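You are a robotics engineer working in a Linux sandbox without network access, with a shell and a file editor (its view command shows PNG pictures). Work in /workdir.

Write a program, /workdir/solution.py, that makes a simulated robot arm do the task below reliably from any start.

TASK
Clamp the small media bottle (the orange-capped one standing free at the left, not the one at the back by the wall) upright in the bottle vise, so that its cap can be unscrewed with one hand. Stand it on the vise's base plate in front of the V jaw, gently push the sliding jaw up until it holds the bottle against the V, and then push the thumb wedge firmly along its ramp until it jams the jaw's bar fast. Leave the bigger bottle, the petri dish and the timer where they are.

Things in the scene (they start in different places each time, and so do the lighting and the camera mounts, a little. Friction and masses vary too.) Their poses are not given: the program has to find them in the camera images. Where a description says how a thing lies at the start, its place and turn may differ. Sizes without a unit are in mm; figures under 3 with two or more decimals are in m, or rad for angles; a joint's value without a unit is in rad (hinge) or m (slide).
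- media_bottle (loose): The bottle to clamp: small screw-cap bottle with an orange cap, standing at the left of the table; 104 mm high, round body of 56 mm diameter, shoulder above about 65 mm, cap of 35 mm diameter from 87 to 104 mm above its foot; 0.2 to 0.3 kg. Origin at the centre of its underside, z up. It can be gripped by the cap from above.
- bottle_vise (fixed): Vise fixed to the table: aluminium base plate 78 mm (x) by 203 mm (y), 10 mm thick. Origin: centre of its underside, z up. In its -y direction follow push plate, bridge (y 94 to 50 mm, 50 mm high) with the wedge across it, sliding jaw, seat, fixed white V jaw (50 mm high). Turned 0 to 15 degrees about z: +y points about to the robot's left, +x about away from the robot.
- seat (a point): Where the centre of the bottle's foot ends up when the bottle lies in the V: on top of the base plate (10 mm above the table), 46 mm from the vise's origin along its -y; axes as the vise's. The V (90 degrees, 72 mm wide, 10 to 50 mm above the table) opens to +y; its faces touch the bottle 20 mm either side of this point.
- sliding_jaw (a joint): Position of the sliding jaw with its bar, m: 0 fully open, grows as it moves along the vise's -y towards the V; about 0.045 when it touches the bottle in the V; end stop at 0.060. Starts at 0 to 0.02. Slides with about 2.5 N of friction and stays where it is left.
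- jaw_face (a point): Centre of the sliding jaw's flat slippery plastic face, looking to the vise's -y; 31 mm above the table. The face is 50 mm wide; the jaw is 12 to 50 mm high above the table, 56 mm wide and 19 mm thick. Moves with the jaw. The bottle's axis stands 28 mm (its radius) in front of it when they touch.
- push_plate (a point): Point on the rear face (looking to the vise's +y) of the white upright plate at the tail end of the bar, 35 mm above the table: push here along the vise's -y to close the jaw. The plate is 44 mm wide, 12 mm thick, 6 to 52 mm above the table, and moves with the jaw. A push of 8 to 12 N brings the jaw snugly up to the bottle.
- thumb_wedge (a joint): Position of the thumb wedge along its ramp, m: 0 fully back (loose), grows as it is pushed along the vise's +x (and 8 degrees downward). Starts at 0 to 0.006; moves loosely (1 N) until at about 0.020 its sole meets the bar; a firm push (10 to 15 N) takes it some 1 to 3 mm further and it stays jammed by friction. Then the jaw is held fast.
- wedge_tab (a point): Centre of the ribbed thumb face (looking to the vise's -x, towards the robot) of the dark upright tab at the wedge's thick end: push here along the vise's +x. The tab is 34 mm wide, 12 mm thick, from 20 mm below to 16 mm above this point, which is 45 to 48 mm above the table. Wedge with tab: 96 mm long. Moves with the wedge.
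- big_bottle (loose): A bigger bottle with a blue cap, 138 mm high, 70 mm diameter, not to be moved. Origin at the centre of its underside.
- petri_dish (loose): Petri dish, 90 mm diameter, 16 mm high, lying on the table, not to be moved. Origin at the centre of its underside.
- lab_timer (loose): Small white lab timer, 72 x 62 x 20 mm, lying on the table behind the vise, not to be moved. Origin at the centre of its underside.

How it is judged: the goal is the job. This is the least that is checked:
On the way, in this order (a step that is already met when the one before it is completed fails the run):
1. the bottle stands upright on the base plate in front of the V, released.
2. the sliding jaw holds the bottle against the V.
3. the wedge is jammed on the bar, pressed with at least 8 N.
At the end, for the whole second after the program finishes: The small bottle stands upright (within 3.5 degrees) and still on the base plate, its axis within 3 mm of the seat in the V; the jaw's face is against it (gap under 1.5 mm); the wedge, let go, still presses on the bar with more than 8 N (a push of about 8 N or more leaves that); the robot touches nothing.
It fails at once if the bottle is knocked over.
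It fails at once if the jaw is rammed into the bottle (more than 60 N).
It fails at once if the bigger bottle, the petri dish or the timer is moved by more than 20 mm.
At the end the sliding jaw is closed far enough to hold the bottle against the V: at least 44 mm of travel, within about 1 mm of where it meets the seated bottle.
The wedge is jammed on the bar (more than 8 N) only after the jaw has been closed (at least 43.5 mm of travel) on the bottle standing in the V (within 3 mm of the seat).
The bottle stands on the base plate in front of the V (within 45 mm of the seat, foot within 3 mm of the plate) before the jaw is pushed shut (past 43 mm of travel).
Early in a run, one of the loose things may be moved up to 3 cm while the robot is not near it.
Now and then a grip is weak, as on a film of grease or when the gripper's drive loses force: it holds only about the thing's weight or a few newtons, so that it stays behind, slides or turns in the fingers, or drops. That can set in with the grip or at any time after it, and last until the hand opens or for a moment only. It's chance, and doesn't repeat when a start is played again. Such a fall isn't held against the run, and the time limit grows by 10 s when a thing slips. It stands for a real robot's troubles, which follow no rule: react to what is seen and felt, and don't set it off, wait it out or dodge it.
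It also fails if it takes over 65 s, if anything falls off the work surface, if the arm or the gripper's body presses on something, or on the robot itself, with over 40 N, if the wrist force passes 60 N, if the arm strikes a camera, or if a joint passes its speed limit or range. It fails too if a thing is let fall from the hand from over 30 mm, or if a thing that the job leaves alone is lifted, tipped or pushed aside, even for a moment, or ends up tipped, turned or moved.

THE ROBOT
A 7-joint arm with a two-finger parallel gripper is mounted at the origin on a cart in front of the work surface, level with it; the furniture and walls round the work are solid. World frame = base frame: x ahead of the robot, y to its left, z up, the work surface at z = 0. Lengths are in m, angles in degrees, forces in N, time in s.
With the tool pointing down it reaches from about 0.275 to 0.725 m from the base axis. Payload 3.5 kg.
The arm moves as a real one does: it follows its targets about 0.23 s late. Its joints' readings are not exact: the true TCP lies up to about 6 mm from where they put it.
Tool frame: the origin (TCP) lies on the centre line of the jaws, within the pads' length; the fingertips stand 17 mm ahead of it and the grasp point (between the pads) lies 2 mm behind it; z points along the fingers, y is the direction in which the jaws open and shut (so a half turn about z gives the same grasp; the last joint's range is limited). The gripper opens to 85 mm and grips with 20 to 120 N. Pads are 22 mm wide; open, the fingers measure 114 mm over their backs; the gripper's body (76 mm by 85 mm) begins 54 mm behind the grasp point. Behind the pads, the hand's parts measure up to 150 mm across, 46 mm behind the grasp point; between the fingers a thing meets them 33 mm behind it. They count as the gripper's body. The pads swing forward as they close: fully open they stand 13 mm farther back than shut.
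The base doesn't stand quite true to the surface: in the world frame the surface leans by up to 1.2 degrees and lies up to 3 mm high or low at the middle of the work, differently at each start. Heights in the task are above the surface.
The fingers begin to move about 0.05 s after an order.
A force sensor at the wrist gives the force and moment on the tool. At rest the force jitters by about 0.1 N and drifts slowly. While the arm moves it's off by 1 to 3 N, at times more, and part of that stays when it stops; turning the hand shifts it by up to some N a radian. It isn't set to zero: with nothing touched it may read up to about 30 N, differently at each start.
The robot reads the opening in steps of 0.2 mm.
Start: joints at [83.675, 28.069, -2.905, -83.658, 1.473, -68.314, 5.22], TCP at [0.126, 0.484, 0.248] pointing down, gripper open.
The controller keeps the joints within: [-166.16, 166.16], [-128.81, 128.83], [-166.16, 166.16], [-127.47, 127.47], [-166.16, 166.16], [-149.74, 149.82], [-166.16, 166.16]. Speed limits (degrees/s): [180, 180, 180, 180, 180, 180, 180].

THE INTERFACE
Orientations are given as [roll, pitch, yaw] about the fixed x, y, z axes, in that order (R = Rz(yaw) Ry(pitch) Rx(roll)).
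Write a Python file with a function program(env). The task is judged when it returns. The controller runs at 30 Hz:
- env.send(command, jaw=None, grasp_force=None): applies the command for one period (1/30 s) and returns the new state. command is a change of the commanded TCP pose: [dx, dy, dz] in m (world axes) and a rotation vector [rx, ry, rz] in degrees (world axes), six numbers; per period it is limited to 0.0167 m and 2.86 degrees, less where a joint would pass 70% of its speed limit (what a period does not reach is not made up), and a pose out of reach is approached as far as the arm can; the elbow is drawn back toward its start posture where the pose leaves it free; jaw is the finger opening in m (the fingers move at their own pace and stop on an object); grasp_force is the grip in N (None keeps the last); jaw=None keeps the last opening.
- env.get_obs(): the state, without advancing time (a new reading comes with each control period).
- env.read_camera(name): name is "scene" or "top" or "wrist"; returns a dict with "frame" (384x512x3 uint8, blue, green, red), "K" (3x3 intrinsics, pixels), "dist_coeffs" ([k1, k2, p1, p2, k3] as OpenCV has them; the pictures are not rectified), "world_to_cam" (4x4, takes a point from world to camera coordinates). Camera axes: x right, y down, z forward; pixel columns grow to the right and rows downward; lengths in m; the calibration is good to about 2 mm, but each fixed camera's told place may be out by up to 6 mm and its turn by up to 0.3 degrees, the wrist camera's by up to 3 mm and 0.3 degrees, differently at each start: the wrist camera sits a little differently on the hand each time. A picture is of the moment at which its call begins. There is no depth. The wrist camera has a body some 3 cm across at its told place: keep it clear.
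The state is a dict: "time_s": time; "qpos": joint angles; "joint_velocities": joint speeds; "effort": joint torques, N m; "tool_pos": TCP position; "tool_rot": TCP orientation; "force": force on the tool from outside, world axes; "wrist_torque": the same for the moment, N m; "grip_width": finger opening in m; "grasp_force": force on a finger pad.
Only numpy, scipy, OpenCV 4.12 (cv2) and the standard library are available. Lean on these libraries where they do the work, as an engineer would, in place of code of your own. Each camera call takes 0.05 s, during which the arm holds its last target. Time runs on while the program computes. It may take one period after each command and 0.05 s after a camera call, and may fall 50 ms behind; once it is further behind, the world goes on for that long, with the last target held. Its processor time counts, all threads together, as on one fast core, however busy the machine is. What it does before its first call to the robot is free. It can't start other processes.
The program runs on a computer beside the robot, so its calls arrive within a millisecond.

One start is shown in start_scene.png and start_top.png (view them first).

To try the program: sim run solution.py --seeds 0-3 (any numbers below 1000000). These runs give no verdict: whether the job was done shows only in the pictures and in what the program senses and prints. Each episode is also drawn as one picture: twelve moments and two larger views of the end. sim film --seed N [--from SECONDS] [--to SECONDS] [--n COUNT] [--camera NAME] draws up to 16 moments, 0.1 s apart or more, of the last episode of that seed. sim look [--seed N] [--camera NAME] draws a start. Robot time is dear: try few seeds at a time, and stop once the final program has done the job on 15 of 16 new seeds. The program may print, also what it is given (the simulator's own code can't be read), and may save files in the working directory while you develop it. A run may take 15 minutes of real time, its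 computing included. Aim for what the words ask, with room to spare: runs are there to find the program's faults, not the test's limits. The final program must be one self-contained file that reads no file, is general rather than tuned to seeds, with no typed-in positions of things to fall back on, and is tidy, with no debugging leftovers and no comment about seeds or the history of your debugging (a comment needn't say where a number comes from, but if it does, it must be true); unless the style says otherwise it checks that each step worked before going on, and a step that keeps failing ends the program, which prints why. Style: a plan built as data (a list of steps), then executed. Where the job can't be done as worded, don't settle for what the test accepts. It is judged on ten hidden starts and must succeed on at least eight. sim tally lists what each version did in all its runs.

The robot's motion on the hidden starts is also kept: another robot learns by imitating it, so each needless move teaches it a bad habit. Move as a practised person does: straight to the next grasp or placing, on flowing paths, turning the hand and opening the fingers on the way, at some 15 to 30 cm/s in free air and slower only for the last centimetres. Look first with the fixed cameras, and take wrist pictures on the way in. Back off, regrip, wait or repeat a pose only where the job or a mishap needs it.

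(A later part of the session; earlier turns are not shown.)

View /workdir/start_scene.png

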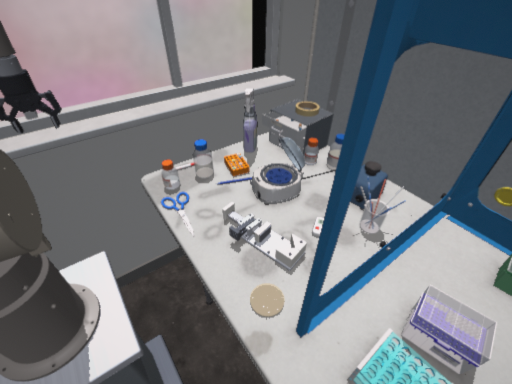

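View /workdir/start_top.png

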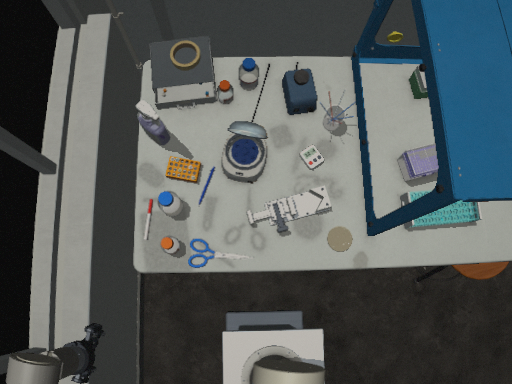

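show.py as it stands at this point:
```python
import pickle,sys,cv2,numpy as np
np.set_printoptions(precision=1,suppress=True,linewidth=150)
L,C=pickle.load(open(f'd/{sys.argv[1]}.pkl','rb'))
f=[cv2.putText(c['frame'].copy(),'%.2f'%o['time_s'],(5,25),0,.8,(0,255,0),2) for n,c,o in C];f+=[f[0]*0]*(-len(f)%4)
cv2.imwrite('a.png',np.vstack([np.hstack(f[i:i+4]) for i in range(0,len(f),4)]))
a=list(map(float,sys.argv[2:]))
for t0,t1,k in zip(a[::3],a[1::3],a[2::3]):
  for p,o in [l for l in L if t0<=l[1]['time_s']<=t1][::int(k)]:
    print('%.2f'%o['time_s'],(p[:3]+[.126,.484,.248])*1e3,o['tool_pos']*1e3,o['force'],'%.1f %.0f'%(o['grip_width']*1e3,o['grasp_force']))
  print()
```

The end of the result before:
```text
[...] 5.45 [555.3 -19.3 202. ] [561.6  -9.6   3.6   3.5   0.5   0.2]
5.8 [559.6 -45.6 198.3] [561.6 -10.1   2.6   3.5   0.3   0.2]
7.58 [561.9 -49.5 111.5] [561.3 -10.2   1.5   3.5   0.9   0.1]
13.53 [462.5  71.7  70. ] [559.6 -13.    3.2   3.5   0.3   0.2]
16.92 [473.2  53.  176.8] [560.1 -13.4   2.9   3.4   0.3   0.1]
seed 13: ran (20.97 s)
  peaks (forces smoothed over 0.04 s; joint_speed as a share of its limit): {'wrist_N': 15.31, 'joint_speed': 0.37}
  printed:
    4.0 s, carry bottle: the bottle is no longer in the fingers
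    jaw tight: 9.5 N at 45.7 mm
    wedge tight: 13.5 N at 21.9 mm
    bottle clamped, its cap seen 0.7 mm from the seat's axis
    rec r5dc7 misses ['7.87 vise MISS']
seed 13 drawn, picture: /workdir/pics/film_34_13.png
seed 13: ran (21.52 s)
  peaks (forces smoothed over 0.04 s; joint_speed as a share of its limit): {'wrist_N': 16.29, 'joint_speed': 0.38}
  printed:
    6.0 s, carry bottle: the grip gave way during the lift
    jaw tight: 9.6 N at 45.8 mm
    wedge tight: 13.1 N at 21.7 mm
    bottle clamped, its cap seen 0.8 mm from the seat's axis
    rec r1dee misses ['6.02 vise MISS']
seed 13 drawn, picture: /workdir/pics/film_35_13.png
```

```bash
cd /workdir; python3 show.py r1dee 3.6 7.2 4; cat solution.py; awk 'length>105' solution.py
```

```text
3.62 [476.5 263.4 111.9] [477.2 263.3 106.5] [-7.2 43.1 27.1] 33.9 31
3.75 [476.5 263.4 127.1] [476.6 262.9 107.3] [-3.7 43.2  8.5] 33.9 30
3.88 [477.  261.8 147.4] [474.8 261.6 116.8] [-4.  42.3  8. ] 34.9 4
4.02 [480.2 250.1 168.7] [476.8 262.3 135.5] [-3.8 42.9  8.7] 34.9 4
4.20 [480.2 250.1 168.7] [480.7 254.  161.1] [-3.6 42.2 10. ] 34.9 4
4.33 [480.2 250.1 168.7] [480.8 251.  166.6] [-3.7 42.3  9.5] 34.9 4
4.52 [479.8 251.6 162.4] [480.2 250.  167.6] [-3.8 42.2  9.3] 34.9 4
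4.65 [478.8 255.2 147.8] [481.4 251.3 167.2] [-4.  42.3  9.9] 34.9 4
4.78 [477.7 259.3 130.8] [481.9 253.  157.8] [-3.9 42.1  9.9] 34.9 4
4.92 [476.8 262.5 117.6] [479.2 256.3 141.1] [-3.8 42.4  9.1] 34.9 4
5.05 [476.5 263.4 113.5] [477.7 259.9 126.3] [-3.8 42.2  8.9] 34.9 4
5.18 [476.5 263.4 111.6] [476.8 262.1 117.6] [-3.7 42.8  9.1] 34.9 4
5.32 [476.5 263.4 109.8] [477.3 262.9 114.4] [-3.8 42.4  9.6] 34.9 4
5.45 [476.5 263.4 107.9] [477.2 263.3 112. ] [-4.  42.7  9.3] 34.9 4
5.58 [476.5 263.4 106. ] [476.9 263.6 109.8] [-3.7 42.5  9.4] 34.9 4
5.72 [476.5 263.4 104.2] [476.7 263.9 107.7] [-3.7 42.5  9.2] 34.9 4
5.85 [476.5 263.4 102.8] [477.2 263.9 106.4] [-4.9 43.2 17.3] 34.9 4
5.98 [476.5 263.4 102.8] [477.1 263.1 104.1] [-3.9 42.8 12. ] 50.6 0
6.17 [477.9 262.9 105.2] [477.1 263.1 103.3] [-3.7 42.7 12. ] 65.1 0
6.30 [479.3 262.4 107.7] [477.2 262.6 103.2] [-3.5 43.  11.9] 65.1 0
6.43 [479.3 262.4 107.7] [477.9 261.3 104.6] [-3.6 42.5 11.8] 65.1 0
6.57 [479.3 262.4 107.7] [479.4 261.9 106.8] [-3.3 42.4 11.5] 59.1 0
6.70 [479.3 262.4 107.7] [479.4 262.  107.4] [-5.7 43.3 12.2] 39.3 0
6.83 [479.3 262.4 107.7] [479.6 262.1 107.7] [-4.  42.5 10.5] 33.9 30
6.97 [479.3 262.4 113.5] [479.6 262.1 107.7] [-3.9 42.2  9.1] 33.9 30
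7.10 [479.3 262.4 128.3] [478.9 261.6 110.1] [-3.7 42.3  8. ] 33.9 30

"""Stand the small media bottle in the vise, close the jaw on it and jam the thumb wedge.

The top camera finds the bottle and the vise, wrist pictures taken on the way refine both,
and every contact is made by feel. The job is the list PLAN at the end of this file.
Lengths are in m, angles in degrees, forces in N, times in s.
"""
from collections import Counter, namedtuple
from functools import partial

import cv2
import numpy as np
from scipy.optimize import least_squares
from scipy.spatial.transform import Rotation

# Robot
RATE = 30
START_TCP = np.array([0.126, 0.484, 0.248])
REACH = 0.75
FINGERTIP = 0.017
PAD_HALF_WIDTH = 0.011
FREE_SPEED, TURN_SPEED = 0.2, 65.0          # averages over a stroke
OPENING, GRIP_FORCE = 0.065, 30.0
LOOKOUT_HEIGHT = 0.26
UP = np.array([0.0, 0.0, 1.0])

# Bottles
BOTTLE_HEIGHT, CAP_RADIUS, CAP_HEIGHT = 0.104, 0.0175, 0.017
BIG_HEIGHT, BIG_CAP_RADIUS = 0.138, 0.020
ORANGE = ((4, 75, 35), (16, 255, 255))      # HSV ranges
BLUE = ((100, 130, 45), (116, 255, 255))
CARRY_HEIGHT = 0.095                        # of the bottle's foot, over the vise and centrifuge

# Vise, in its own frame
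SCREW_RADIUS = 0.004
SCREWS = 1e-3 * np.array([
    [26, -88.4, 53.5], [-26, -88.4, 53.5],
    [33, -25, 13.5], [-33, -25, 13.5], [33, 24, 13.5], [-33, 24, 13.5],
    [21, 54.6, 43], [-21, 54.6, 49.2], [21, 88.9, 43], [-21, 88.9, 49.2]])
WEDGE_POINTS = 1e-3 * np.array([[x, 72, 47] for x in range(-55, 6, 10)]
                               + [[-64, y, 60] for y in (62, 72, 82)])
METAL_POINTS = 1e-3 * np.array([[x, y, 45] for x in (-10, 0, 10) for y in (55, 89)]
                               + [[x, y, 10] for x in (-15, 15) for y in (-30, -15, 0)])
SEAT = np.array([0.0, -0.046, 0.010])
STAND = SEAT + [0.0, 0.007, 0.0]            # set down just clear of the V

# A part to push: the fingertip's place on it when fully back, the way it goes, the travel
# at which it should come tight, the push to give, the speed at which that push is reached,
# and the hand's yaw in the vise's frame.
Slide = namedtuple("Slide", "name start direction tight tolerance force creep hand_yaw")
JAW = Slide("jaw", np.array([0.0, 0.1805, 0.030]), np.array([0.0, -1.0, 0.0]),
            tight=0.045, tolerance=0.006, force=9.5, creep=0.0007, hand_yaw=90.0)
WEDGE = Slide("wedge", np.array([-0.074, 0.072, 0.044]), np.array([0.990, 0.0, -0.139]),
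              tight=0.022, tolerance=0.007, force=13.0, creep=0.003, hand_yaw=0.0)
RUN_UP = 0.010
MAX_TRIES = 3


class StepFailed(Exception):
    """A step did not have the effect it should have had."""


def require(condition, reason):
    if not condition:
        raise StepFailed(reason)


def turn(yaw):
    return Rotation.from_euler("z", yaw, degrees=True).as_matrix()


def distance(a, b):
    """Horizontal distance between two points."""
    return float(np.linalg.norm((a - b)[:2]))


# ---------------------------------------------------------------- seeing

class View:
    """One picture with its calibration."""

    def __init__(self, shot):
        self.frame = shot["frame"]
        self.K = np.asarray(shot["K"], float)
        self.dist = np.asarray(shot["dist_coeffs"], float)
        pose = np.asarray(shot["world_to_cam"], float)
        self.R, self.t = pose[:3, :3], pose[:3, 3]
        self.eye = -self.R.T @ self.t

    def project(self, points):
        p = points @ self.R.T + self.t
        n = p[..., :2] / np.maximum(p[..., 2:], 1e-3)
        r2 = np.minimum(n[..., :1] ** 2 + n[..., 1:] ** 2, 2.0)
        return n * (1 + self.dist[0] * r2) * np.diag(self.K)[:2] + self.K[:2, 2]

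    def on_plane(self, pixel, z):
        n = cv2.undistortPoints(np.array([[pixel]], float), self.K, self.dist).ravel()
        ray = self.R.T @ np.r_[n, 1.0]
        return self.eye + ray * (z - self.eye[2]) / ray[2]

    def scale(self, point):
        """Pixels per metre at a point."""
        return self.K[0, 0] / max(self.R[2] @ point + self.t[2], 0.05)

    def inside(self, pixels, margin):
        size = np.array(self.frame.shape[1::-1])
        return np.all((pixels >= margin) & (pixels <= size - 1 - margin), axis=-1)

    def log_gray(self):
        return np.log(cv2.cvtColor(self.frame, cv2.COLOR_BGR2GRAY).astype(np.float32) + 10)

    def blobs(self, colour, width):
        """Outlines of the solid patches of a colour that are at least `width` pixels wide."""
        mask = cv2.inRange(cv2.cvtColor(self.frame, cv2.COLOR_BGR2HSV), *colour)
        disc = cv2.getStructuringElement(cv2.MORPH_ELLIPSE, (int(width) | 1,) * 2)
        mask = cv2.morphologyEx(mask, cv2.MORPH_OPEN, disc)
        outlines, _ = cv2.findContours(mask, cv2.RETR_EXTERNAL, cv2.CHAIN_APPROX_NONE)
        return [outline[:, 0] for outline in outlines]


class Vise:
    """The vise's pose in the world."""

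    def __init__(self, origin, yaw, lean=(0.0, 0.0)):
        self.origin, self.yaw, self.lean = np.asarray(origin), float(yaw), np.asarray(lean)
        self.R = Rotation.from_rotvec([*lean, 0.0], degrees=True).as_matrix() @ turn(yaw)

    def world(self, points):
        return points @ self.R.T + self.origin

    def local(self, point):
        return (point - self.origin) @ self.R


def sample(image, pixels):
    return cv2.remap(image, pixels.astype(np.float32), None, cv2.INTER_LINEAR)


def dark_spots(gray, radius):
    return cv2.GaussianBlur(gray, (0, 0), 1.1 * radius) - cv2.GaussianBlur(gray, (0, 0), 0.55 * radius)


def search(view, centre, half_size, step, yaws, score):
    """Score vise poses on a grid; returns their origins, best yaws and scores."""
    ticks = [np.arange(-half, half + step / 2, step) for half in half_size]
    grid = np.stack(np.meshgrid(*ticks, [0.0]), -1).reshape(-1, 1, 3) + centre
    scores = np.array([score(lambda points: view.project(grid + points @ turn(yaw).T))
                       for yaw in yaws])
    return grid[:, 0], np.asarray(yaws)[scores.argmax(0)], scores.max(0)


def match_screws(view, spots, centre, half_size, step, yaws):
    """Best fit of the screw pattern near `centre`, as (score, pose)."""
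    spots = np.clip(spots, -0.03, 0.08)
    origins, yaws, scores = search(view, centre, half_size, step, yaws,
                                   lambda at: sample(spots, at(SCREWS)).mean(1))
    best = scores.argmax()
    return scores[best], Vise(origins[best], yaws[best])


def find_vise(view):
    """Search the top picture for the dark wedge on bright metal, and confirm by the screws."""
    gray = view.log_gray()
    smooth = cv2.GaussianBlur(gray, (0, 0), 0.8)
    spots = dark_spots(gray, SCREW_RADIUS * view.scale(np.zeros(3)))

    def contrast(at):
        light, dark = sample(smooth, at(METAL_POINTS)), sample(smooth, at(WEDGE_POINTS))
        return light.mean(1) - dark.mean(1) - light.std(1) - dark.std(1)

    origins, _, scores = search(view, np.array([0.7 * REACH, 0, 0]), (0.22, 0.32), 0.005,
                                (3, 12), contrast)
    for _ in range(6):
        centre = origins[scores.argmax()]
        score, vise = match_screws(view, spots, centre, (0.030, 0.018), 0.002, np.arange(-3, 19, 1.5))
        if score > 0.042:
            return vise
        scores[np.linalg.norm(origins - centre, axis=1) < 0.02] = -np.inf
    return None


def refine_vise(view, guess):
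    """Fit the vise's pose to the screws in a wrist picture; None if too few show."""
    scale = view.scale(guess.world(SCREWS.mean(0)))
    spots = dark_spots(view.log_gray(), np.clip(SCREW_RADIUS * scale, 2.0, 6.0))
    _, rough = match_screws(view, spots, guess.origin, (0.024, 0.024), 0.002,
                            guess.yaw + np.array([-1.5, 0, 1.5]))
    reach = int(np.ceil(0.004 * scale)) + 1
    seen, pixels = [], []
    for screw, pixel in zip(SCREWS, view.project(rough.world(SCREWS))):
        if not view.inside(pixel, reach + 4):
            continue
        corner = np.round(pixel).astype(int) - reach
        window = spots[corner[1]:corner[1] + 2 * reach + 1, corner[0]:corner[0] + 2 * reach + 1]
        _, peak, _, (x, y) = cv2.minMaxLoc(window)
        if peak > 0.08 and 0 < min(x, y) and max(x, y) < 2 * reach:
            shift = [0.5 * (a - c) / (a - 2 * b + c - 1e-9)
                     for a, b, c in (window[y, x - 1:x + 2], window[y - 1:y + 2, x])]
            seen.append(screw)
            pixels.append(corner + [x, y] + shift)
    if len(seen) < 5:
        return None
    seen, pixels = np.array(seen), np.array(pixels)
    prior = np.r_[guess.origin, guess.yaw, guess.lean]
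    spread = np.array([0.01, 0.01, 0.005, 1.0, 0.7, 0.7])

    def pose(x):
        x = prior + x * spread
        return Vise(x[:3], x[3], x[4:])

    def errors(x):
        return view.project(pose(x).world(seen)) - pixels

    start = (np.r_[rough.origin, rough.yaw, guess.lean] - prior) / spread
    fit = least_squares(lambda x: np.r_[errors(x).ravel() / 0.5, x], start,
                        loss="soft_l1", max_nfev=12)
    return pose(fit.x) if (np.linalg.norm(errors(fit.x), axis=1) < 1.2).sum() >= 5 else None


def find_caps(view, colour, radius, height):
    """Top centres of the cap-sized discs of a colour within reach, the best match first."""
    found = []
    for outline in view.blobs(colour, 1.2 * radius * view.scale(height * UP)):
        centre, size = cv2.minEnclosingCircle(outline)
        point = view.on_plane(centre, height - CAP_HEIGHT / 2)
        expected = radius * view.scale(point)
        filled = cv2.contourArea(outline) / (np.pi * expected ** 2)
        misfit = abs(size / expected - 1) + abs(filled - 0.9)
        if misfit < 0.7 and np.hypot(*point[:2]) < REACH:
            found.append((misfit, point[0], point[1], height))
    return [np.array(entry[1:]) for entry in sorted(found)]


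ANGLES = np.linspace(0, 2 * np.pi, 32, endpoint=False)
DIRECTIONS = np.c_[np.cos(ANGLES), np.sin(ANGLES)]
# The orange outline includes the cap's ribs and the collar under it.
CAP_RIMS = np.vstack([np.c_[0.0182 * DIRECTIONS, np.full(len(ANGLES), z)] for z in (-0.001, -0.020)])


def refine_cap(view, guess, doubt):
    """Fit the top centre of the orange cap to its outline in a wrist picture; None if unseen."""
    scale = view.scale(guess)
    best = None
    for outline in view.blobs(ORANGE, np.clip(0.5 * CAP_RADIUS * scale, 5, 13)):
        start = view.on_plane(outline.mean(0), guess[2] - CAP_HEIGHT / 2) + UP * CAP_HEIGHT / 2
        if distance(start, guess) > doubt or not view.inside(outline, 2).all():
            continue
        extent = (outline @ DIRECTIONS.T).max(0) + 0.3

        def errors(mm):
            return (view.project(start + mm / 1000 + CAP_RIMS) @ DIRECTIONS.T).max(0) - extent

        fit = least_squares(lambda mm: np.r_[errors(mm), mm[2] / 6], np.zeros(3),
                            loss="soft_l1", max_nfev=12)
        misfit = np.abs(errors(fit.x)).mean()
        if misfit < 1.3 and abs(fit.x[2]) < 25 and (best is None or misfit < best[0]):
            best = misfit, start + fit.x / 1000
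    return None if best is None else best[1]


# ---------------------------------------------------------------- moving

class Arm:
    """Moves the downward-pointing hand by smooth strokes, which blend where they overlap."""

    def __init__(self, env):
        self.env = env
        self.state = env.get_obs()
        self.target = np.r_[START_TCP, self.state["tool_rot"][2]]    # x, y, z, yaw as commanded
        self.goal = self.target.copy()                               # the same after all strokes
        self.strokes = []
        self.jaw = None
        self.forces = [self.state["force"]]

    @property
    def position(self):
        return np.asarray(self.state["tool_pos"])

    @property
    def rotation(self):
        return Rotation.from_euler("xyz", self.state["tool_rot"], degrees=True).as_matrix()

    @property
    def width(self):
        return self.state["grip_width"]

    @property
    def squeezing(self):
        return self.state["grasp_force"] > GRIP_FORCE / 2

    def force(self, periods=2):
        return np.mean(self.forces[-periods:], axis=0)

    def look(self, camera):
        self.state = self.env.get_obs()
        return View(self.env.read_camera(camera))

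    def stroke(self, position, yaw=None, time=None, delay=0.0):
        """Add a stroke from the present goal to a new one; returns how long it lasts."""
        goal = np.r_[position, self.goal[3] if yaw is None else yaw]
        change = goal - self.goal
        if time is None:
            length = np.linalg.norm(change[:3])
            swing = np.degrees(np.arctan2(goal[1], goal[0]) - np.arctan2(self.goal[1], self.goal[0]))
            twist = max(abs(change[3]), abs(change[3] - swing))      # of the hand, of the last joint
            time = max(length / FREE_SPEED, 2.6 * np.sqrt(length), twist / TURN_SPEED, 0.2)
        periods = max(1, round(time * RATE))
        share = np.linspace(0, 1, periods + 1)
        steps = np.r_[np.zeros(round(delay * RATE)), np.diff(share ** 2 * (3 - 2 * share))]
        self.strokes.append(list(np.outer(steps, change)))
        self.goal = goal
        return time

    def tick(self, extra=np.zeros(3)):
        """One control period: the strokes under way plus a direct displacement."""
        direct = np.r_[extra, 0.0]
< truncated lines 343-350 >
...ch=None):
        """Go on for a time, or to the end of the strokes."""
        periods = max(map(len, self.strokes), default=0) if time is None else round(time * RATE)
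        for _ in range(periods):
            self.tick()
            if watch:
                watch()

    def settle(self, tolerance, watch=None):
        """Finish the strokes and let the lagging arm catch up."""
        self.run(watch=watch)
        for _ in range(RATE // 2):
            if np.linalg.norm(self.position - self.goal[:3]) < tolerance:
                break
            self.run(1 / RATE, watch)

    def work_fingers(self, opening):
        """Open or shut the fingers and wait until they are there or stopped."""
        self.jaw = opening
        widths = []
        while len(widths) < RATE and abs(self.width - opening) > 0.012:
            self.tick()
            widths.append(self.width)
            if len(widths) > 4 and abs(widths[-3] - widths[-1]) < 0.0003:
                break

    def halt(self):
        self.strokes = []
        self.goal = self.target.copy()


# ---------------------------------------------------------------- the steps

class Job:
    """The arm and what is known about the scene."""

    def __init__(self, env):
        self.arm = Arm(env)
        self.vise = None
        self.vise_seen_close = False
        self.cap = None             # top centre of the cap while the bottle stands
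        self.held = None            # the same in the tool frame while it is carried
        self.picked_at = None       # the TCP at the grip, until the bottle is lifted
        self.big_cap = None

    def unsurveyed(self):
        return self.vise is None

    def holding(self):
        return self.held is not None

    def bottle_lost(self):
        return self.cap is None and not self.holding()

    def bottle_on_stand(self):
        if self.cap is None:
            return False
        offset = self.vise.local(self.cap) - STAND - UP * BOTTLE_HEIGHT
        return bool(np.all(np.abs(offset) < [0.008, 0.012, 0.007]))

    def bottle_to_fetch(self):
        return not self.holding() and not self.bottle_on_stand()

    def require_bottle(self, condition, reason):
        """Like require, but the bottle has to be looked for afresh after a failure."""
        if not condition:
            self.cap = self.held = None
            raise StepFailed(reason)

    def watch_grip(self):
        self.require_bottle(self.arm.width > 2 * CAP_RADIUS - 0.008,
                            "the bottle slipped out of the fingers")

    def update_vise(self, view):
        vise = refine_vise(view, self.vise)
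        if vise:
            self.vise, self.vise_seen_close = vise, True

    def update_cap(self, view, doubt):
        cap = refine_cap(view, self.cap, doubt)
        if cap is not None:
            self.cap = cap
        return cap is not None

    def update_held(self, view):
        """Follow the cap in the fingers; it is gone if neither felt nor seen between the pads."""
        arm = self.arm
        cap = refine_cap(view, arm.position + arm.rotation @ self.held, 0.02)
        if cap is not None:
            self.held = (cap - arm.position) @ arm.rotation
        between_pads = cap is not None and self.held[2] < FINGERTIP - 0.004
        self.require_bottle(arm.squeezing or between_pads, "the bottle is no longer in the fingers")

    def hand_over_stand(self, height):
        """Where the TCP must be for the bottle's foot to be `height` above its place."""
        cap = self.vise.world(STAND) + UP * (BOTTLE_HEIGHT + height)
        return cap - turn(self.vise.yaw + JAW.hand_yaw) @ (self.held * [1, -1, -1])

    def hand_at(self, slide, travel):
        """Where the TCP is when the side of the shut fingers has a part at `travel`."""
        tip = slide.start + slide.direction * (travel - PAD_HALF_WIDTH)
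        return self.vise.world(tip) + UP * FINGERTIP


def survey(job):
    view = job.arm.look("top")
    caps = find_caps(view, ORANGE, CAP_RADIUS, BOTTLE_HEIGHT)
    require(caps, "no orange cap in the top picture")
    job.cap = caps[0]
    job.big_cap = min(find_caps(view, BLUE, BIG_CAP_RADIUS, BIG_HEIGHT),
                      key=lambda cap: distance(cap, job.cap), default=None)
    job.vise = find_vise(view)
    require(job.vise, "no vise in the top picture")


def find_bottle_again(job):
    """Look for the standing bottle from where the hand is, and from higher up if need be."""
    arm = job.arm
    arm.work_fingers(OPENING)
    for height in (0.0, LOOKOUT_HEIGHT):
        if height > arm.goal[2]:
            arm.stroke(np.r_[arm.goal[:2], height])
            arm.settle(0.01)
        view = arm.look("wrist")
        job.update_vise(view)
        under_hand = np.r_[arm.position[:2], job.vise.origin[2] + BOTTLE_HEIGHT]
        job.cap = refine_cap(view, under_hand, 0.25)
        if job.cap is None:
            job.cap = next(iter(find_caps(arm.look("top"), ORANGE, CAP_RADIUS, BOTTLE_HEIGHT)), None)
        if job.cap is not None:
            return
    raise StepFailed("no standing bottle in sight; it may have toppled")


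def grasp_yaw(job):
    """A yaw that takes little turning and keeps the fingers' backs away from the big bottle."""
    yaw = job.arm.goal[3]
    if job.big_cap is not None and distance(job.big_cap, job.cap) < 0.17:
        dx, dy = (job.big_cap - job.cap)[:2]
        bearing = yaw + (np.degrees(np.arctan2(dy, dx)) - yaw + 90) % 180 - 90
        yaw = np.clip(yaw, bearing - 30, bearing + 30)
    return yaw


def reach_bottle(job):
    """Swing over the cap and down around it, steering by wrist pictures all the way."""
    arm, hover = job.arm, 0.085 * UP
    arm.jaw = OPENING
    if distance(arm.goal[:3], job.cap) < 0.008:         # a regrip: the hand is already over it
        arm.stroke(job.cap)
        arm.settle(0.003)
        return
    time = arm.stroke(job.cap + hover, grasp_yaw(job))
    arm.run(time - 0.35)
    if not job.update_cap(arm.look("wrist"), 0.05):
        arm.settle(0.005)
        job.require_bottle(job.update_cap(arm.look("wrist"), 0.06), "the wrist camera misses the cap")
    arm.stroke(job.cap + hover, time=0.4)
    arm.stroke(job.cap, time=1.1)
    for _ in range(8):
        arm.run(0.3)
        before = job.cap
        job.update_cap(arm.look("wrist"), 0.05)
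        if distance(job.cap, before) > 0.010:
            arm.halt()
            arm.stroke(np.r_[job.cap[:2], max(arm.goal[2], job.cap[2] + 0.03)], time=0.5)
            arm.stroke(job.cap, time=0.7, delay=0.3)
        else:
            arm.stroke(job.cap, time=0.25)
            if arm.position[2] - job.cap[2] < 0.035:
                break
    arm.settle(0.003)


def grip_cap(job):
    arm = job.arm
    arm.work_fingers(0.0)
    job.require_bottle(abs(arm.width - 2 * CAP_RADIUS) < 0.005,
                       f"the fingers stopped at {arm.width * 1000:.0f} mm, not on the cap")
    job.require_bottle(arm.squeezing, "the grip is weak")
    job.held, job.cap = (job.cap - arm.position) @ arm.rotation, None
    job.picked_at = arm.goal[:3].copy()


def side_step(start, end, obstacle):
    """The least sideways shift of `start` that gives the way to `end` room past the big bottle."""
    if obstacle is None or distance(start, end) < 0.05:
        return np.zeros(3)
    side = np.cross(UP, end - start) / distance(start, end)
    side *= 1 if side @ (start - obstacle) > 0 else -1
    room = min(0.10, distance(start, obstacle)) - 0.001
    for shift in np.arange(0, 0.2, 0.005):
        way = np.linspace(start + shift * side, end, 60)
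        if np.linalg.norm((way - obstacle)[:, :2], axis=1).min() >= room:
            break
    return shift * side


def stand_and_release(job, lowest):
    """Sink until the bottle's foot is felt to bear, at most to the height `lowest`, and let go."""
    arm = job.arm
    rest = arm.force(10)
    while arm.force()[2] - rest[2] < 3.0 and arm.goal[2] > lowest:
        arm.tick(-UP * 0.014 / RATE)
        job.watch_grip()
    arm.work_fingers(OPENING)
    job.held = None


def check_lift(job, picked_at):
    """If the bottle is sliding out as it leaves the table, stand it back for a fresh grip."""
    arm, before = job.arm, job.held
    job.update_held(arm.look("wrist"))
    if picked_at is None or (job.held[2] - before[2] < 0.005 and arm.squeezing):
        return
    arm.halt()
    arm.run(0.25, job.watch_grip)
    job.update_held(arm.look("wrist"))
    arm.stroke(picked_at + UP * (max(job.held[2] - before[2], 0.0) + 0.008))
    arm.run(watch=job.watch_grip)
    stand_and_release(job, picked_at[2] - 0.004)
    raise StepFailed("the grip gave way during the lift")


def carry_bottle(job):
    """Lift, swing over the vise while fixing its pose, and come down to just above the plate."""
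    arm, height = job.arm, CARRY_HEIGHT - SEAT[2]
    picked_at, job.picked_at = job.picked_at, None

    def steer(to_height):
        view = arm.look("wrist")
        job.update_held(view)
        job.update_vise(view)
        arm.stroke(job.hand_over_stand(to_height), time=0.35)

    above = job.hand_over_stand(height)
    arm.stroke(np.r_[arm.goal[:2], above[2]], time=0.85)
    arm.stroke(arm.goal[:3] + side_step(arm.goal[:3], above, job.big_cap), time=0.7, delay=0.2)
    arm.run(0.35, job.watch_grip)
    time = arm.stroke(above, job.vise.yaw + JAW.hand_yaw)
    arm.run(0.2, job.watch_grip)
    check_lift(job, picked_at)
    for wait in (max(time - 0.55, 0.25), 0.25):
        arm.run(wait, job.watch_grip)
        steer(height)
    if not job.vise_seen_close:
        arm.settle(0.003, job.watch_grip)
        steer(height)
        require(job.vise_seen_close, "the wrist camera misses the vise")
    rest = arm.force(10)

    def watch_way_down():
        job.watch_grip()
        if arm.force()[2] - rest[2] > 8.0:
            raise StepFailed("the bottle met something on the way down")

    arm.stroke(job.hand_over_stand(0.005), time=1.1)
    arm.run(0.3, watch_way_down)
    steer(0.005)
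    arm.run(watch=watch_way_down)


def set_down(job):
    """Stand the bottle on the plate, and see that it stays there."""
    stand_and_release(job, job.hand_over_stand(-0.009)[2])
    job.cap = job.vise.world(STAND) + UP * BOTTLE_HEIGHT
    job.require_bottle(job.update_cap(job.arm.look("wrist"), 0.03) and job.bottle_on_stand(),
                       "the bottle does not stand in front of the V")


def go_behind_jaw(job):
    """Arc over the vise, shutting the fingers once past the cap, and drop behind the push plate."""
    arm = job.arm
    start = job.hand_at(JAW, -RUN_UP)
    arm.stroke(np.r_[arm.goal[:2], max(arm.goal[2], job.cap[2] + 0.02)], time=0.4)
    time = arm.stroke(np.r_[start[:2], arm.goal[2]], job.vise.yaw + JAW.hand_yaw, delay=0.1)
    arm.run(0.6)
    arm.jaw = 0.0
    arm.run(time - 0.8)
    arm.stroke(start)
    arm.run()
    require(arm.width < 0.005, "the fingers did not shut")


def go_behind_wedge(job):
    """Leave the push plate and round the vise's near corner, turning the hand on the way."""
    arm = job.arm
    back, start = job.hand_at(JAW, JAW.tight - 0.015), job.hand_at(WEDGE, -RUN_UP)
    across = job.vise.R[:, 1]
    corner = start + across * ((back - start) @ across)
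    arm.stroke(back, time=0.4)
    arm.stroke(corner, time=0.9, delay=0.2)
    arm.stroke(corner, job.vise.yaw + WEDGE.hand_yaw, time=1.35, delay=0.3)
    arm.stroke(start, time=0.9, delay=0.75)
    arm.run()
    job.update_vise(arm.look("wrist"))


def push(job, slide):
    """Run a part most of its way, then ease it up to its force, yielding to sideways loads."""
    arm = job.arm
    direction = job.vise.R @ slide.direction
    rest = arm.force(4)

    def pushing():
        return (rest - arm.force(3)) @ direction

    def travel(position):
        return (position - job.hand_at(slide, 0.0)) @ direction

    def watch_force():
        require(pushing() < slide.force + 5.0, f"the {slide.name} is blocked")

    try:
        arm.stroke(job.hand_at(slide, slide.tight - 0.005), time=1.0)
        arm.run(watch=watch_force)
        for _ in range(6 * RATE):
            if pushing() >= slide.force or travel(arm.position) > slide.tight + slide.tolerance:
                break
            speed = np.interp(pushing() / slide.force, (0.3, 0.8), (0.008, slide.creep))
            sideways = arm.force(3) - rest + pushing() * direction
            arm.tick((speed * direction + 1.5e-4 * sideways) / RATE)
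        result = f"{pushing():.1f} N at {travel(arm.position) * 1000:.1f} mm"
        require(pushing() >= slide.force and abs(travel(arm.position) - slide.tight) <= slide.tolerance,
                f"the {slide.name} did not come tight where it should: {result}")
    except StepFailed:
        arm.halt()
        arm.stroke(job.hand_at(slide, -RUN_UP))
        arm.settle(0.002)
        raise
    print(f"{slide.name} tight: {result}")


def withdraw(job):
    arm = job.arm
    back = job.hand_at(WEDGE, WEDGE.tight - 0.02)
    arm.stroke(back, time=0.4)
    arm.stroke(back + 0.13 * UP, delay=0.2)
    arm.settle(0.02)


def inspect(job):
    view = job.arm.look("wrist")
    job.update_vise(view)
    require(job.update_cap(view, 0.03), "the cap is not to be seen in the vise")
    miss = distance(job.vise.local(job.cap), SEAT)
    require(miss < 0.005, f"the cap is {miss * 1000:.1f} mm off the seat")
    print(f"bottle clamped, its cap seen {miss * 1000:.1f} mm from the seat's axis")


# ---------------------------------------------------------------- the plan

# A step runs when `needed` holds; if it fails, the plan resumes at `retry_from` (default: itself).
Step = namedtuple("Step", "name action needed retry_from", defaults=(lambda job: True, None))

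PLAN = [
    Step("survey", survey, Job.unsurveyed),
    Step("find bottle", find_bottle_again, Job.bottle_lost),
    Step("reach bottle", reach_bottle, Job.bottle_to_fetch, "find bottle"),
    Step("grip cap", grip_cap, Job.bottle_to_fetch, "find bottle"),
    Step("carry bottle", carry_bottle, Job.holding, "find bottle"),
    Step("set down", set_down, Job.holding, "find bottle"),
    Step("go behind jaw", go_behind_jaw),
    Step("close jaw", partial(push, slide=JAW)),
    Step("go behind wedge", go_behind_wedge),
    Step("jam wedge", partial(push, slide=WEDGE)),
    Step("withdraw", withdraw),
    Step("inspect", inspect),
]


def program(env):
    job = Job(env)
    names = [step.name for step in PLAN]
    failures = Counter()
    index = 0
    while index < len(PLAN):
        step = PLAN[index]
        try:
            if step.needed(job):
                step.action(job)
            index += 1
        except StepFailed as failure:
            job.arm.halt()
            failures[step.name] += 1
            print(f"{job.arm.state['time_s']:.1f} s, {step.name}: {failure}")
            if failures[step.name] == MAX_TRIES:
                print(f"giving up: '{step.name}' failed {MAX_TRIES} times")
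                return
            index = names.index(step.retry_from or step.name)
```

```bash
cd /workdir; python3 - <<'E'
s=open('solution.py').read()
def rep(a,b):
    global s
    assert a in s,a
    s=s.replace(a,b)
rep("# Vise, in its own frame\n","# Vise, in its own frame: its screw heads, and points on its dark wedge and its bright metal\n")
rep("FINGERTIP = 0.017\n","FINGERTIP = 0.017                           # ahead of the TCP\n")
rep("RUN_UP = 0.010\n","RUN_UP = 0.010                              # gap behind a part at which a push begins\n")
open('solution.py','w').write(s)
E
sim run solution.py --seeds 100-107 | grep -v -e drawn -e printed
```

```text
seed 100: ran (19.12 s)
  peaks (forces smoothed over 0.04 s; joint_speed as a share of its limit): {'wrist_N': 14.71, 'joint_speed': 0.35}
    jaw tight: 10.0 N at 42.6 mm
    wedge tight: 13.5 N at 20.6 mm
    bottle clamped, its cap seen 1.2 mm from the seat's axis
seed 101: ran (18.99 s, 0.09 s of it while the program computed)
  peaks (forces smoothed over 0.04 s; joint_speed as a share of its limit): {'wrist_N': 14.96, 'joint_speed': 0.37}
    jaw tight: 9.7 N at 43.1 mm
    wedge tight: 13.4 N at 22.3 mm
    bottle clamped, its cap seen 1.2 mm from the seat's axis
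seed 102: ran (19.61 s, 0.17 s of it while the program computed)
  peaks (forces smoothed over 0.04 s; joint_speed as a share of its limit): {'wrist_N': 14.73, 'joint_speed': 0.39}
    jaw tight: 9.6 N at 45.9 mm
    wedge tight: 13.4 N at 21.3 mm
    bottle clamped, its cap seen 0.9 mm from the seat's axis
seed 103: ran (18.72 s, 0.12 s of it while the program computed)
  peaks (forces smoothed over 0.04 s; joint_speed as a share of its limit): {'wrist_N': 14.18, 'joint_speed': 0.46}
    jaw tight: 9.9 N at 43.0 mm
    wedge tight: 13.1 N at 22.8 mm
    bottle clamped, its cap seen 0.9 mm from the seat's axis
seed 104: ran (18.67 s)
  peaks (forces smoothed over 0.04 s; joint_speed as a share of its limit): {'wrist_N': 15.09, 'joint_speed': 0.39}
    jaw tight: 9.7 N at 43.6 mm
    wedge tight: 13.2 N at 23.2 mm
    bottle clamped, its cap seen 0.9 mm from the seat's axis
seed 105: ran (18.3 s)
  peaks (forces smoothed over 0.04 s; joint_speed as a share of its limit): {'wrist_N': 15.01, 'joint_speed': 0.51}
    jaw tight: 9.6 N at 45.4 mm
    wedge tight: 13.1 N at 21.1 mm
    bottle clamped, its cap seen 0.8 mm from the seat's axis
seed 106: ran (19.98 s)
  peaks (forces smoothed over 0.04 s; joint_speed as a share of its limit): {'wrist_N': 14.5, 'joint_speed': 0.38}
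    jaw tight: 9.7 N at 45.5 mm
    wedge tight: 13.0 N at 21.9 mm
    bottle clamped, its cap seen 0.3 mm from the seat's axis
seed 107: ran (18.97 s, 0.05 s of it while the program computed)
  peaks (forces smoothed over 0.04 s; joint_speed as a share of its limit): {'wrist_N': 14.2, 'joint_speed': 0.48}
    jaw tight: 10.1 N at 44.7 mm
    wedge tight: 13.2 N at 21.6 mm
    bottle clamped, its cap seen 0.6 mm from the seat's axis
8 run
```

```bash
cd /workdir; cat > t7.py <<'E'
from solution import *
import pickle
out=[]
for n,f in (('r9754',43.1),('rc9c2',43.5),('raa8a',43.9),('r0bc7',44.5),('rb78c',45.8),('r93fa',46.8)):
    L,C=pickle.load(open(f'd/{n}.pkl','rb'));g=find_vise(View(C[0][1]))
    v=View(C[-1][1]);r=refine_vise(v,refine_vise(v,g))
    ys=np.arange(.16,-.11,-.0002);X,Y=np.meshgrid(np.arange(.045,-.08,-.0002),ys,indexing='ij')
    im=sample(v.frame,v.project(r.world(np.stack([X,Y,X*0+.05],-1))))
    p=cv2.cvtColor(im,6)[150:300].mean(0);d=np.gradient(cv2.GaussianBlur(p[None],(0,0),2)[0])
    w=np.abs(ys-.001)<.005;rear=ys[w][d[w].argmax()]
    print(n,'finger said',f,'jaw rear edge -> travel %.1f'%((.046-rear)*1e3))
    cv2.line(im,(795,0),(795,60),(0,0,255),2);out.append(cv2.resize(im,None,fx=.6,fy=.6))
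cv2.imwrite('a.png',np.vstack([np.hstack(out[i:i+2]) for i in (0,2,4)]))
E
python3 t7.py; sim run solution.py --seeds 108-115 | grep -v -e printed
```

View /workdir/a.png

```text
r9754 finger said 43.1 jaw rear edge -> travel 46.2
rc9c2 finger said 43.5 jaw rear edge -> travel 46.4
raa8a finger said 43.9 jaw rear edge -> travel 46.4
r0bc7 finger said 44.5 jaw rear edge -> travel 46.2
rb78c finger said 45.8 jaw rear edge -> travel 47.0
r93fa finger said 46.8 jaw rear edge -> travel 46.4
seed 108: ran (18.55 s, 0.08 s of it while the program computed)
  peaks (forces smoothed over 0.04 s; joint_speed as a share of its limit): {'wrist_N': 15.18, 'joint_speed': 0.5}
    jaw tight: 9.5 N at 42.8 mm
    wedge tight: 13.2 N at 23.9 mm
    bottle clamped, its cap seen 0.3 mm from the seat's axis
seed 109: ran (19.06 s, 0.09 s of it while the program computed)
  peaks (forces smoothed over 0.04 s; joint_speed as a share of its limit): {'wrist_N': 14.54, 'joint_speed': 0.4}
    jaw tight: 9.5 N at 45.9 mm
    wedge tight: 13.1 N at 20.4 mm
    bottle clamped, its cap seen 1.6 mm from the seat's axis
seed 110: ran (18.63 s)
  peaks (forces smoothed over 0.04 s; joint_speed as a share of its limit): {'wrist_N': 14.37, 'joint_speed': 0.45}
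    jaw tight: 9.8 N at 43.3 mm
    wedge tight: 13.2 N at 23.3 mm
    bottle clamped, its cap seen 0.6 mm from the seat's axis
seed 111: ran (18.8 s, 0.1 s of it while the program computed)
  peaks (forces smoothed over 0.04 s; joint_speed as a share of its limit): {'wrist_N': 14.52, 'joint_speed': 0.42}
    jaw tight: 9.5 N at 44.0 mm
    wedge tight: 13.1 N at 22.2 mm
    bottle clamped, its cap seen 0.9 mm from the seat's axis
seed 112: ran (18.05 s, 0.05 s of it while the program computed)
  peaks (forces smoothed over 0.04 s; joint_speed as a share of its limit): {'wrist_N': 13.52, 'joint_speed': 0.44}
    jaw tight: 9.7 N at 45.0 mm
    wedge tight: 13.0 N at 19.5 mm
    bottle clamped, its cap seen 0.4 mm from the seat's axis
seed 113: ran (19.25 s)
  peaks (forces smoothed over 0.04 s; joint_speed as a share of its limit): {'wrist_N': 15.02, 'joint_speed': 0.45}
    jaw tight: 9.7 N at 47.6 mm
    wedge tight: 13.2 N at 19.8 mm
    bottle clamped, its cap seen 0.6 mm from the seat's axis
seed 114: ran (19.7 s, 0.17 s of it while the program computed)
  peaks (forces smoothed over 0.04 s; joint_speed as a share of its limit): {'wrist_N': 14.52, 'joint_speed': 0.35}
    jaw tight: 9.6 N at 43.9 mm
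    wedge tight: 13.2 N at 23.1 mm
    bottle clamped, its cap seen 0.6 mm from the seat's axis
seed 115: ran (19.11 s, 0.07 s of it while the program computed)
  peaks (forces smoothed over 0.04 s; joint_speed as a share of its limit): {'wrist_N': 14.58, 'joint_speed': 0.41}
    jaw tight: 9.6 N at 47.1 mm
    wedge tight: 13.0 N at 21.0 mm
    bottle clamped, its cap seen 0.5 mm from the seat's axis
seed 108 drawn, picture: /workdir/pics/film_51_108.png
seed 109 drawn, picture: /workdir/pics/film_51_109.png
seed 110 drawn, picture: /workdir/pics/film_51_110.png
seed 111 drawn, picture: /workdir/pics/film_51_111.png
seed 112 drawn, picture: /workdir/pics/film_51_112.png
seed 113 drawn, picture: /workdir/pics/film_51_113.png
seed 114 drawn, picture: /workdir/pics/film_51_114.png
seed 115 drawn, picture: /workdir/pics/film_51_115.png
8 run
```

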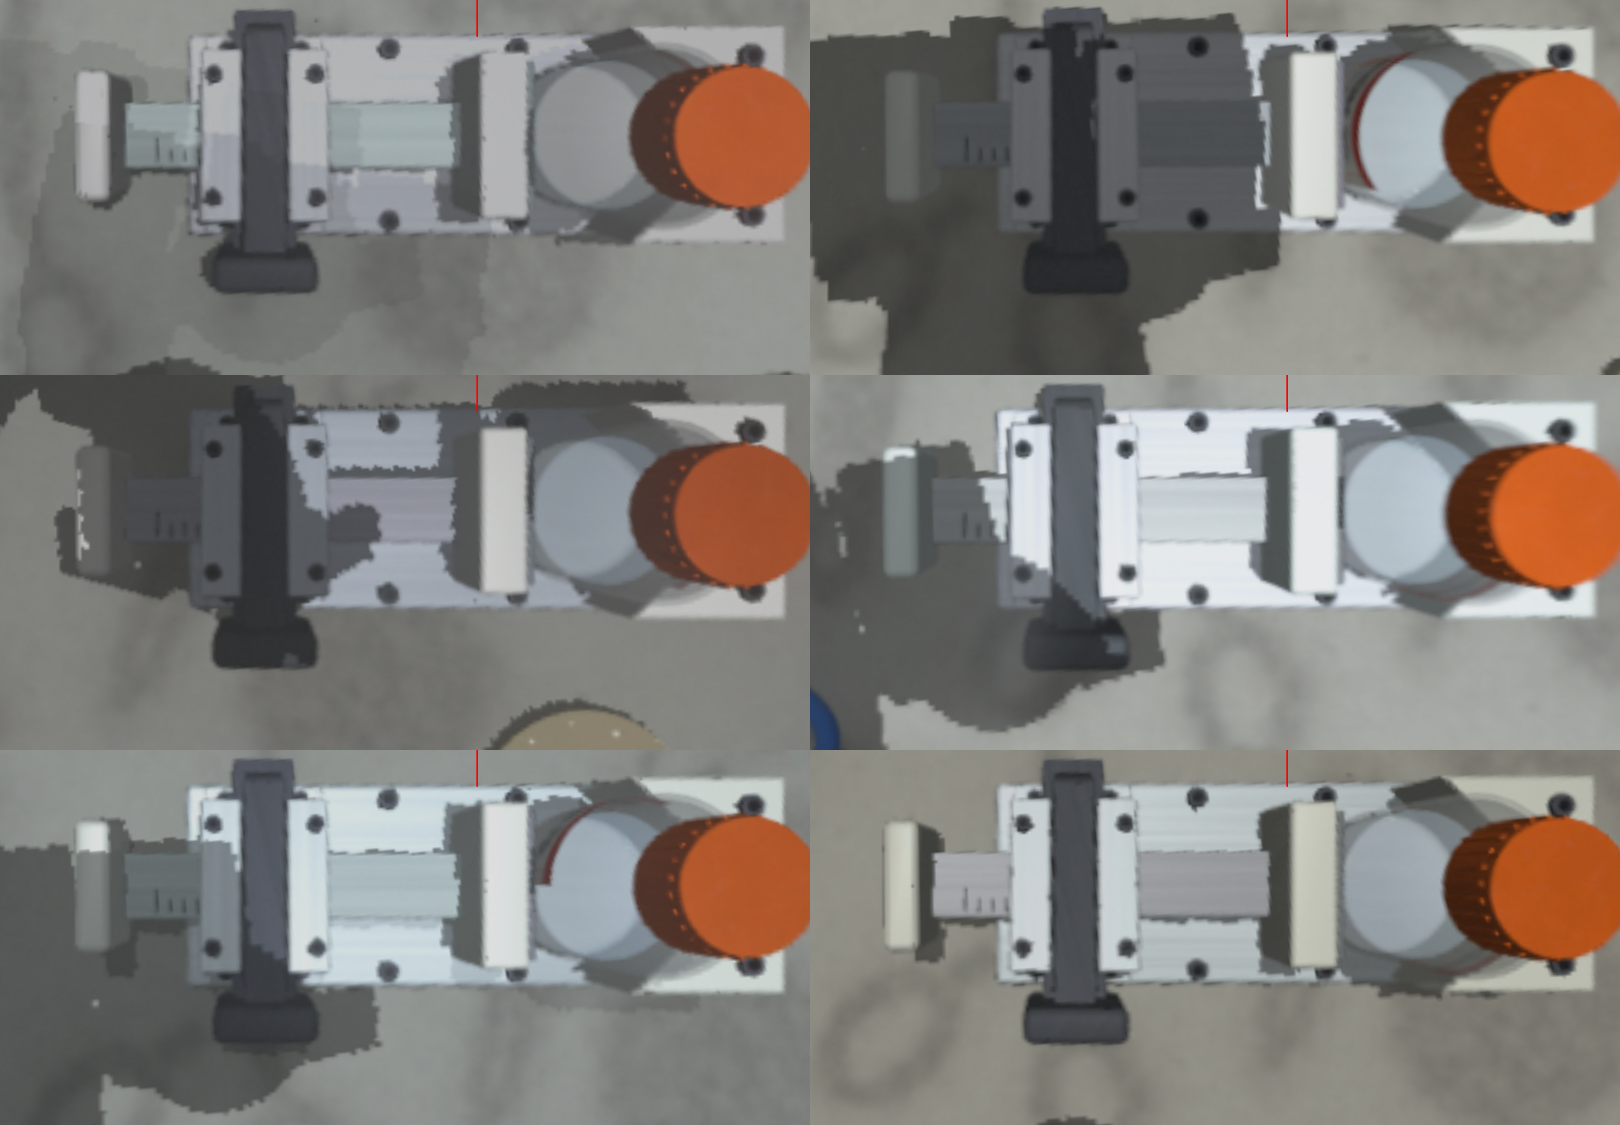

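View /workdir/pics/film_51_108.png

```bash
cd /workdir; sim tally; grep -n -i -e dbg -e seed -e 'open(' solution.py
```

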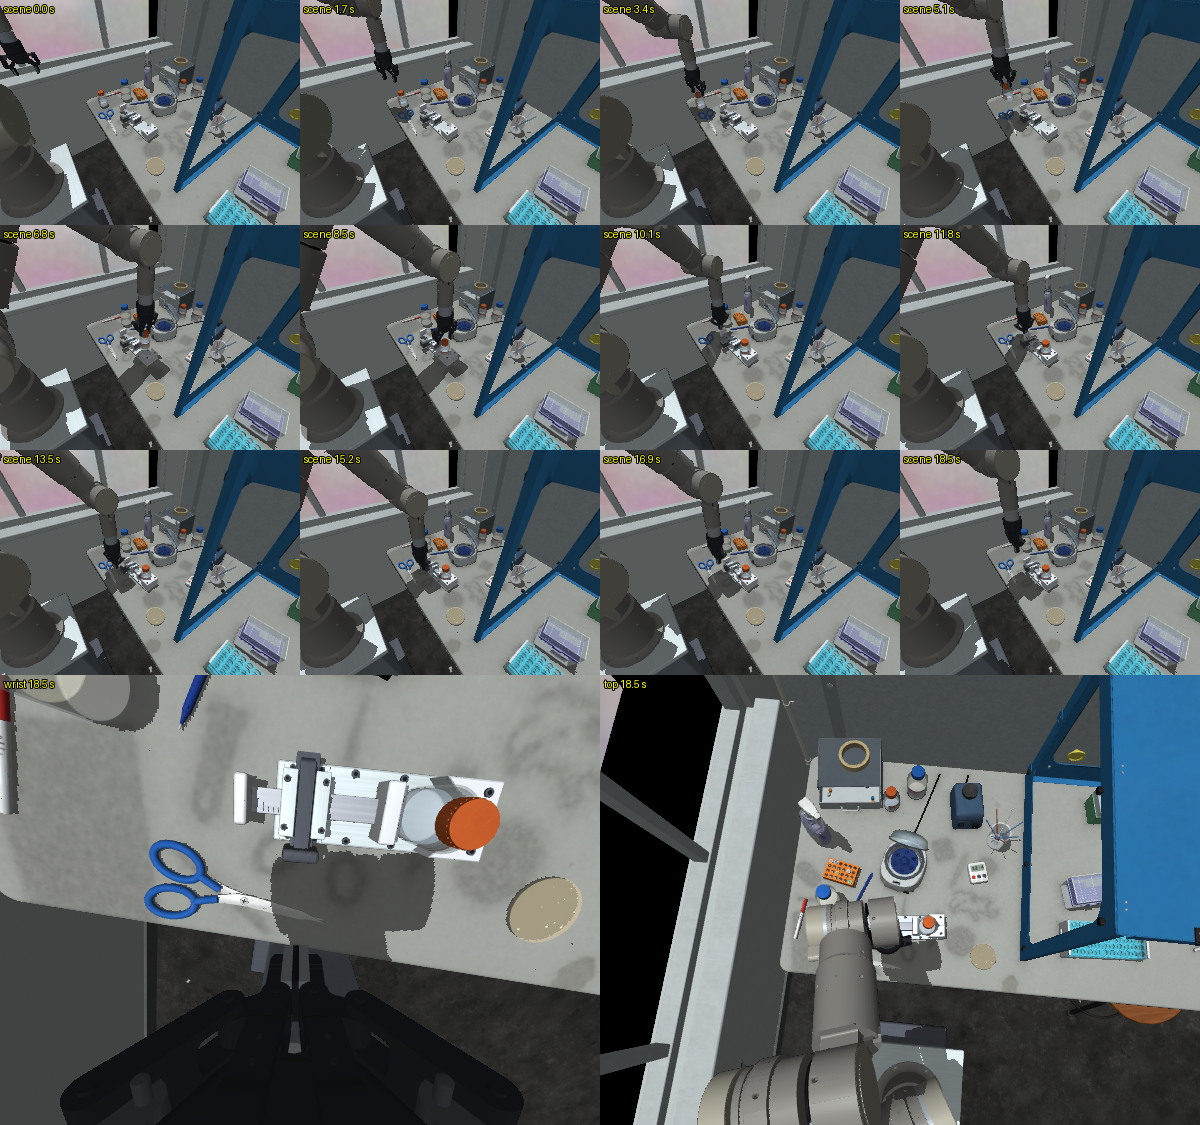

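```text
versions 1-2: 12 runs
version 3, probe2.py: 1 runs, on seeds 1; peak wrist force 1 N, highest fall 0 mm, largest shift of a thing to be left alone 0 mm
version 4, dev.py: 1 runs, on seeds 1; peak wrist force 19 N, highest fall 0 mm, largest shift of a thing to be left alone 0 mm
version 5, dev.py: 12 runs, on seeds 6-9,12-19; peak wrist force 16 N, highest fall 0 mm, largest shift of a thing to be left alone 0 mm
version 6, inj_a.py: 1 runs, on seeds 12; peak wrist force 15 N, highest fall 0 mm, largest shift of a thing to be left alone 0 mm
version 7, inj_b.py: 1 runs, on seeds 12; peak wrist force 9 N, highest fall 69 mm, largest shift of a thing to be left alone 5 mm
version 8, inj_c.py: 1 runs, on seeds 12; peak wrist force 9 N, highest fall 38 mm, largest shift of a thing to be left alone 9 mm
version 9, inj_d.py: 1 runs, on seeds 12; peak wrist force 9 N, highest fall 49 mm, largest shift of a thing to be left alone 8 mm
version 10, inj_e.py: 2 runs, on seeds 13; peak wrist force 61 N, highest fall 0 mm, largest shift of a thing to be left alone 0 mm
version 11, inj_f.py: 1 runs, on seeds 13; peak wrist force 16 N, highest fall 0 mm, largest shift of a thing to be left alone 0 mm
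version 12, inj_g.py: 1 runs, on seeds 13; peak wrist force 60 N, highest fall 0 mm, largest shift of a thing to be left alone 0 mm
version 13, inj_h.py: 1 runs, on seeds 13; peak wrist force 16 N, highest fall 0 mm, largest shift of a thing to be left alone 0 mm
version 14, solution.py as it stands: 16 runs, on seeds 100-115; peak wrist force 15 N, highest fall 0 mm, largest shift of a thing to be left alone 0 mm
```

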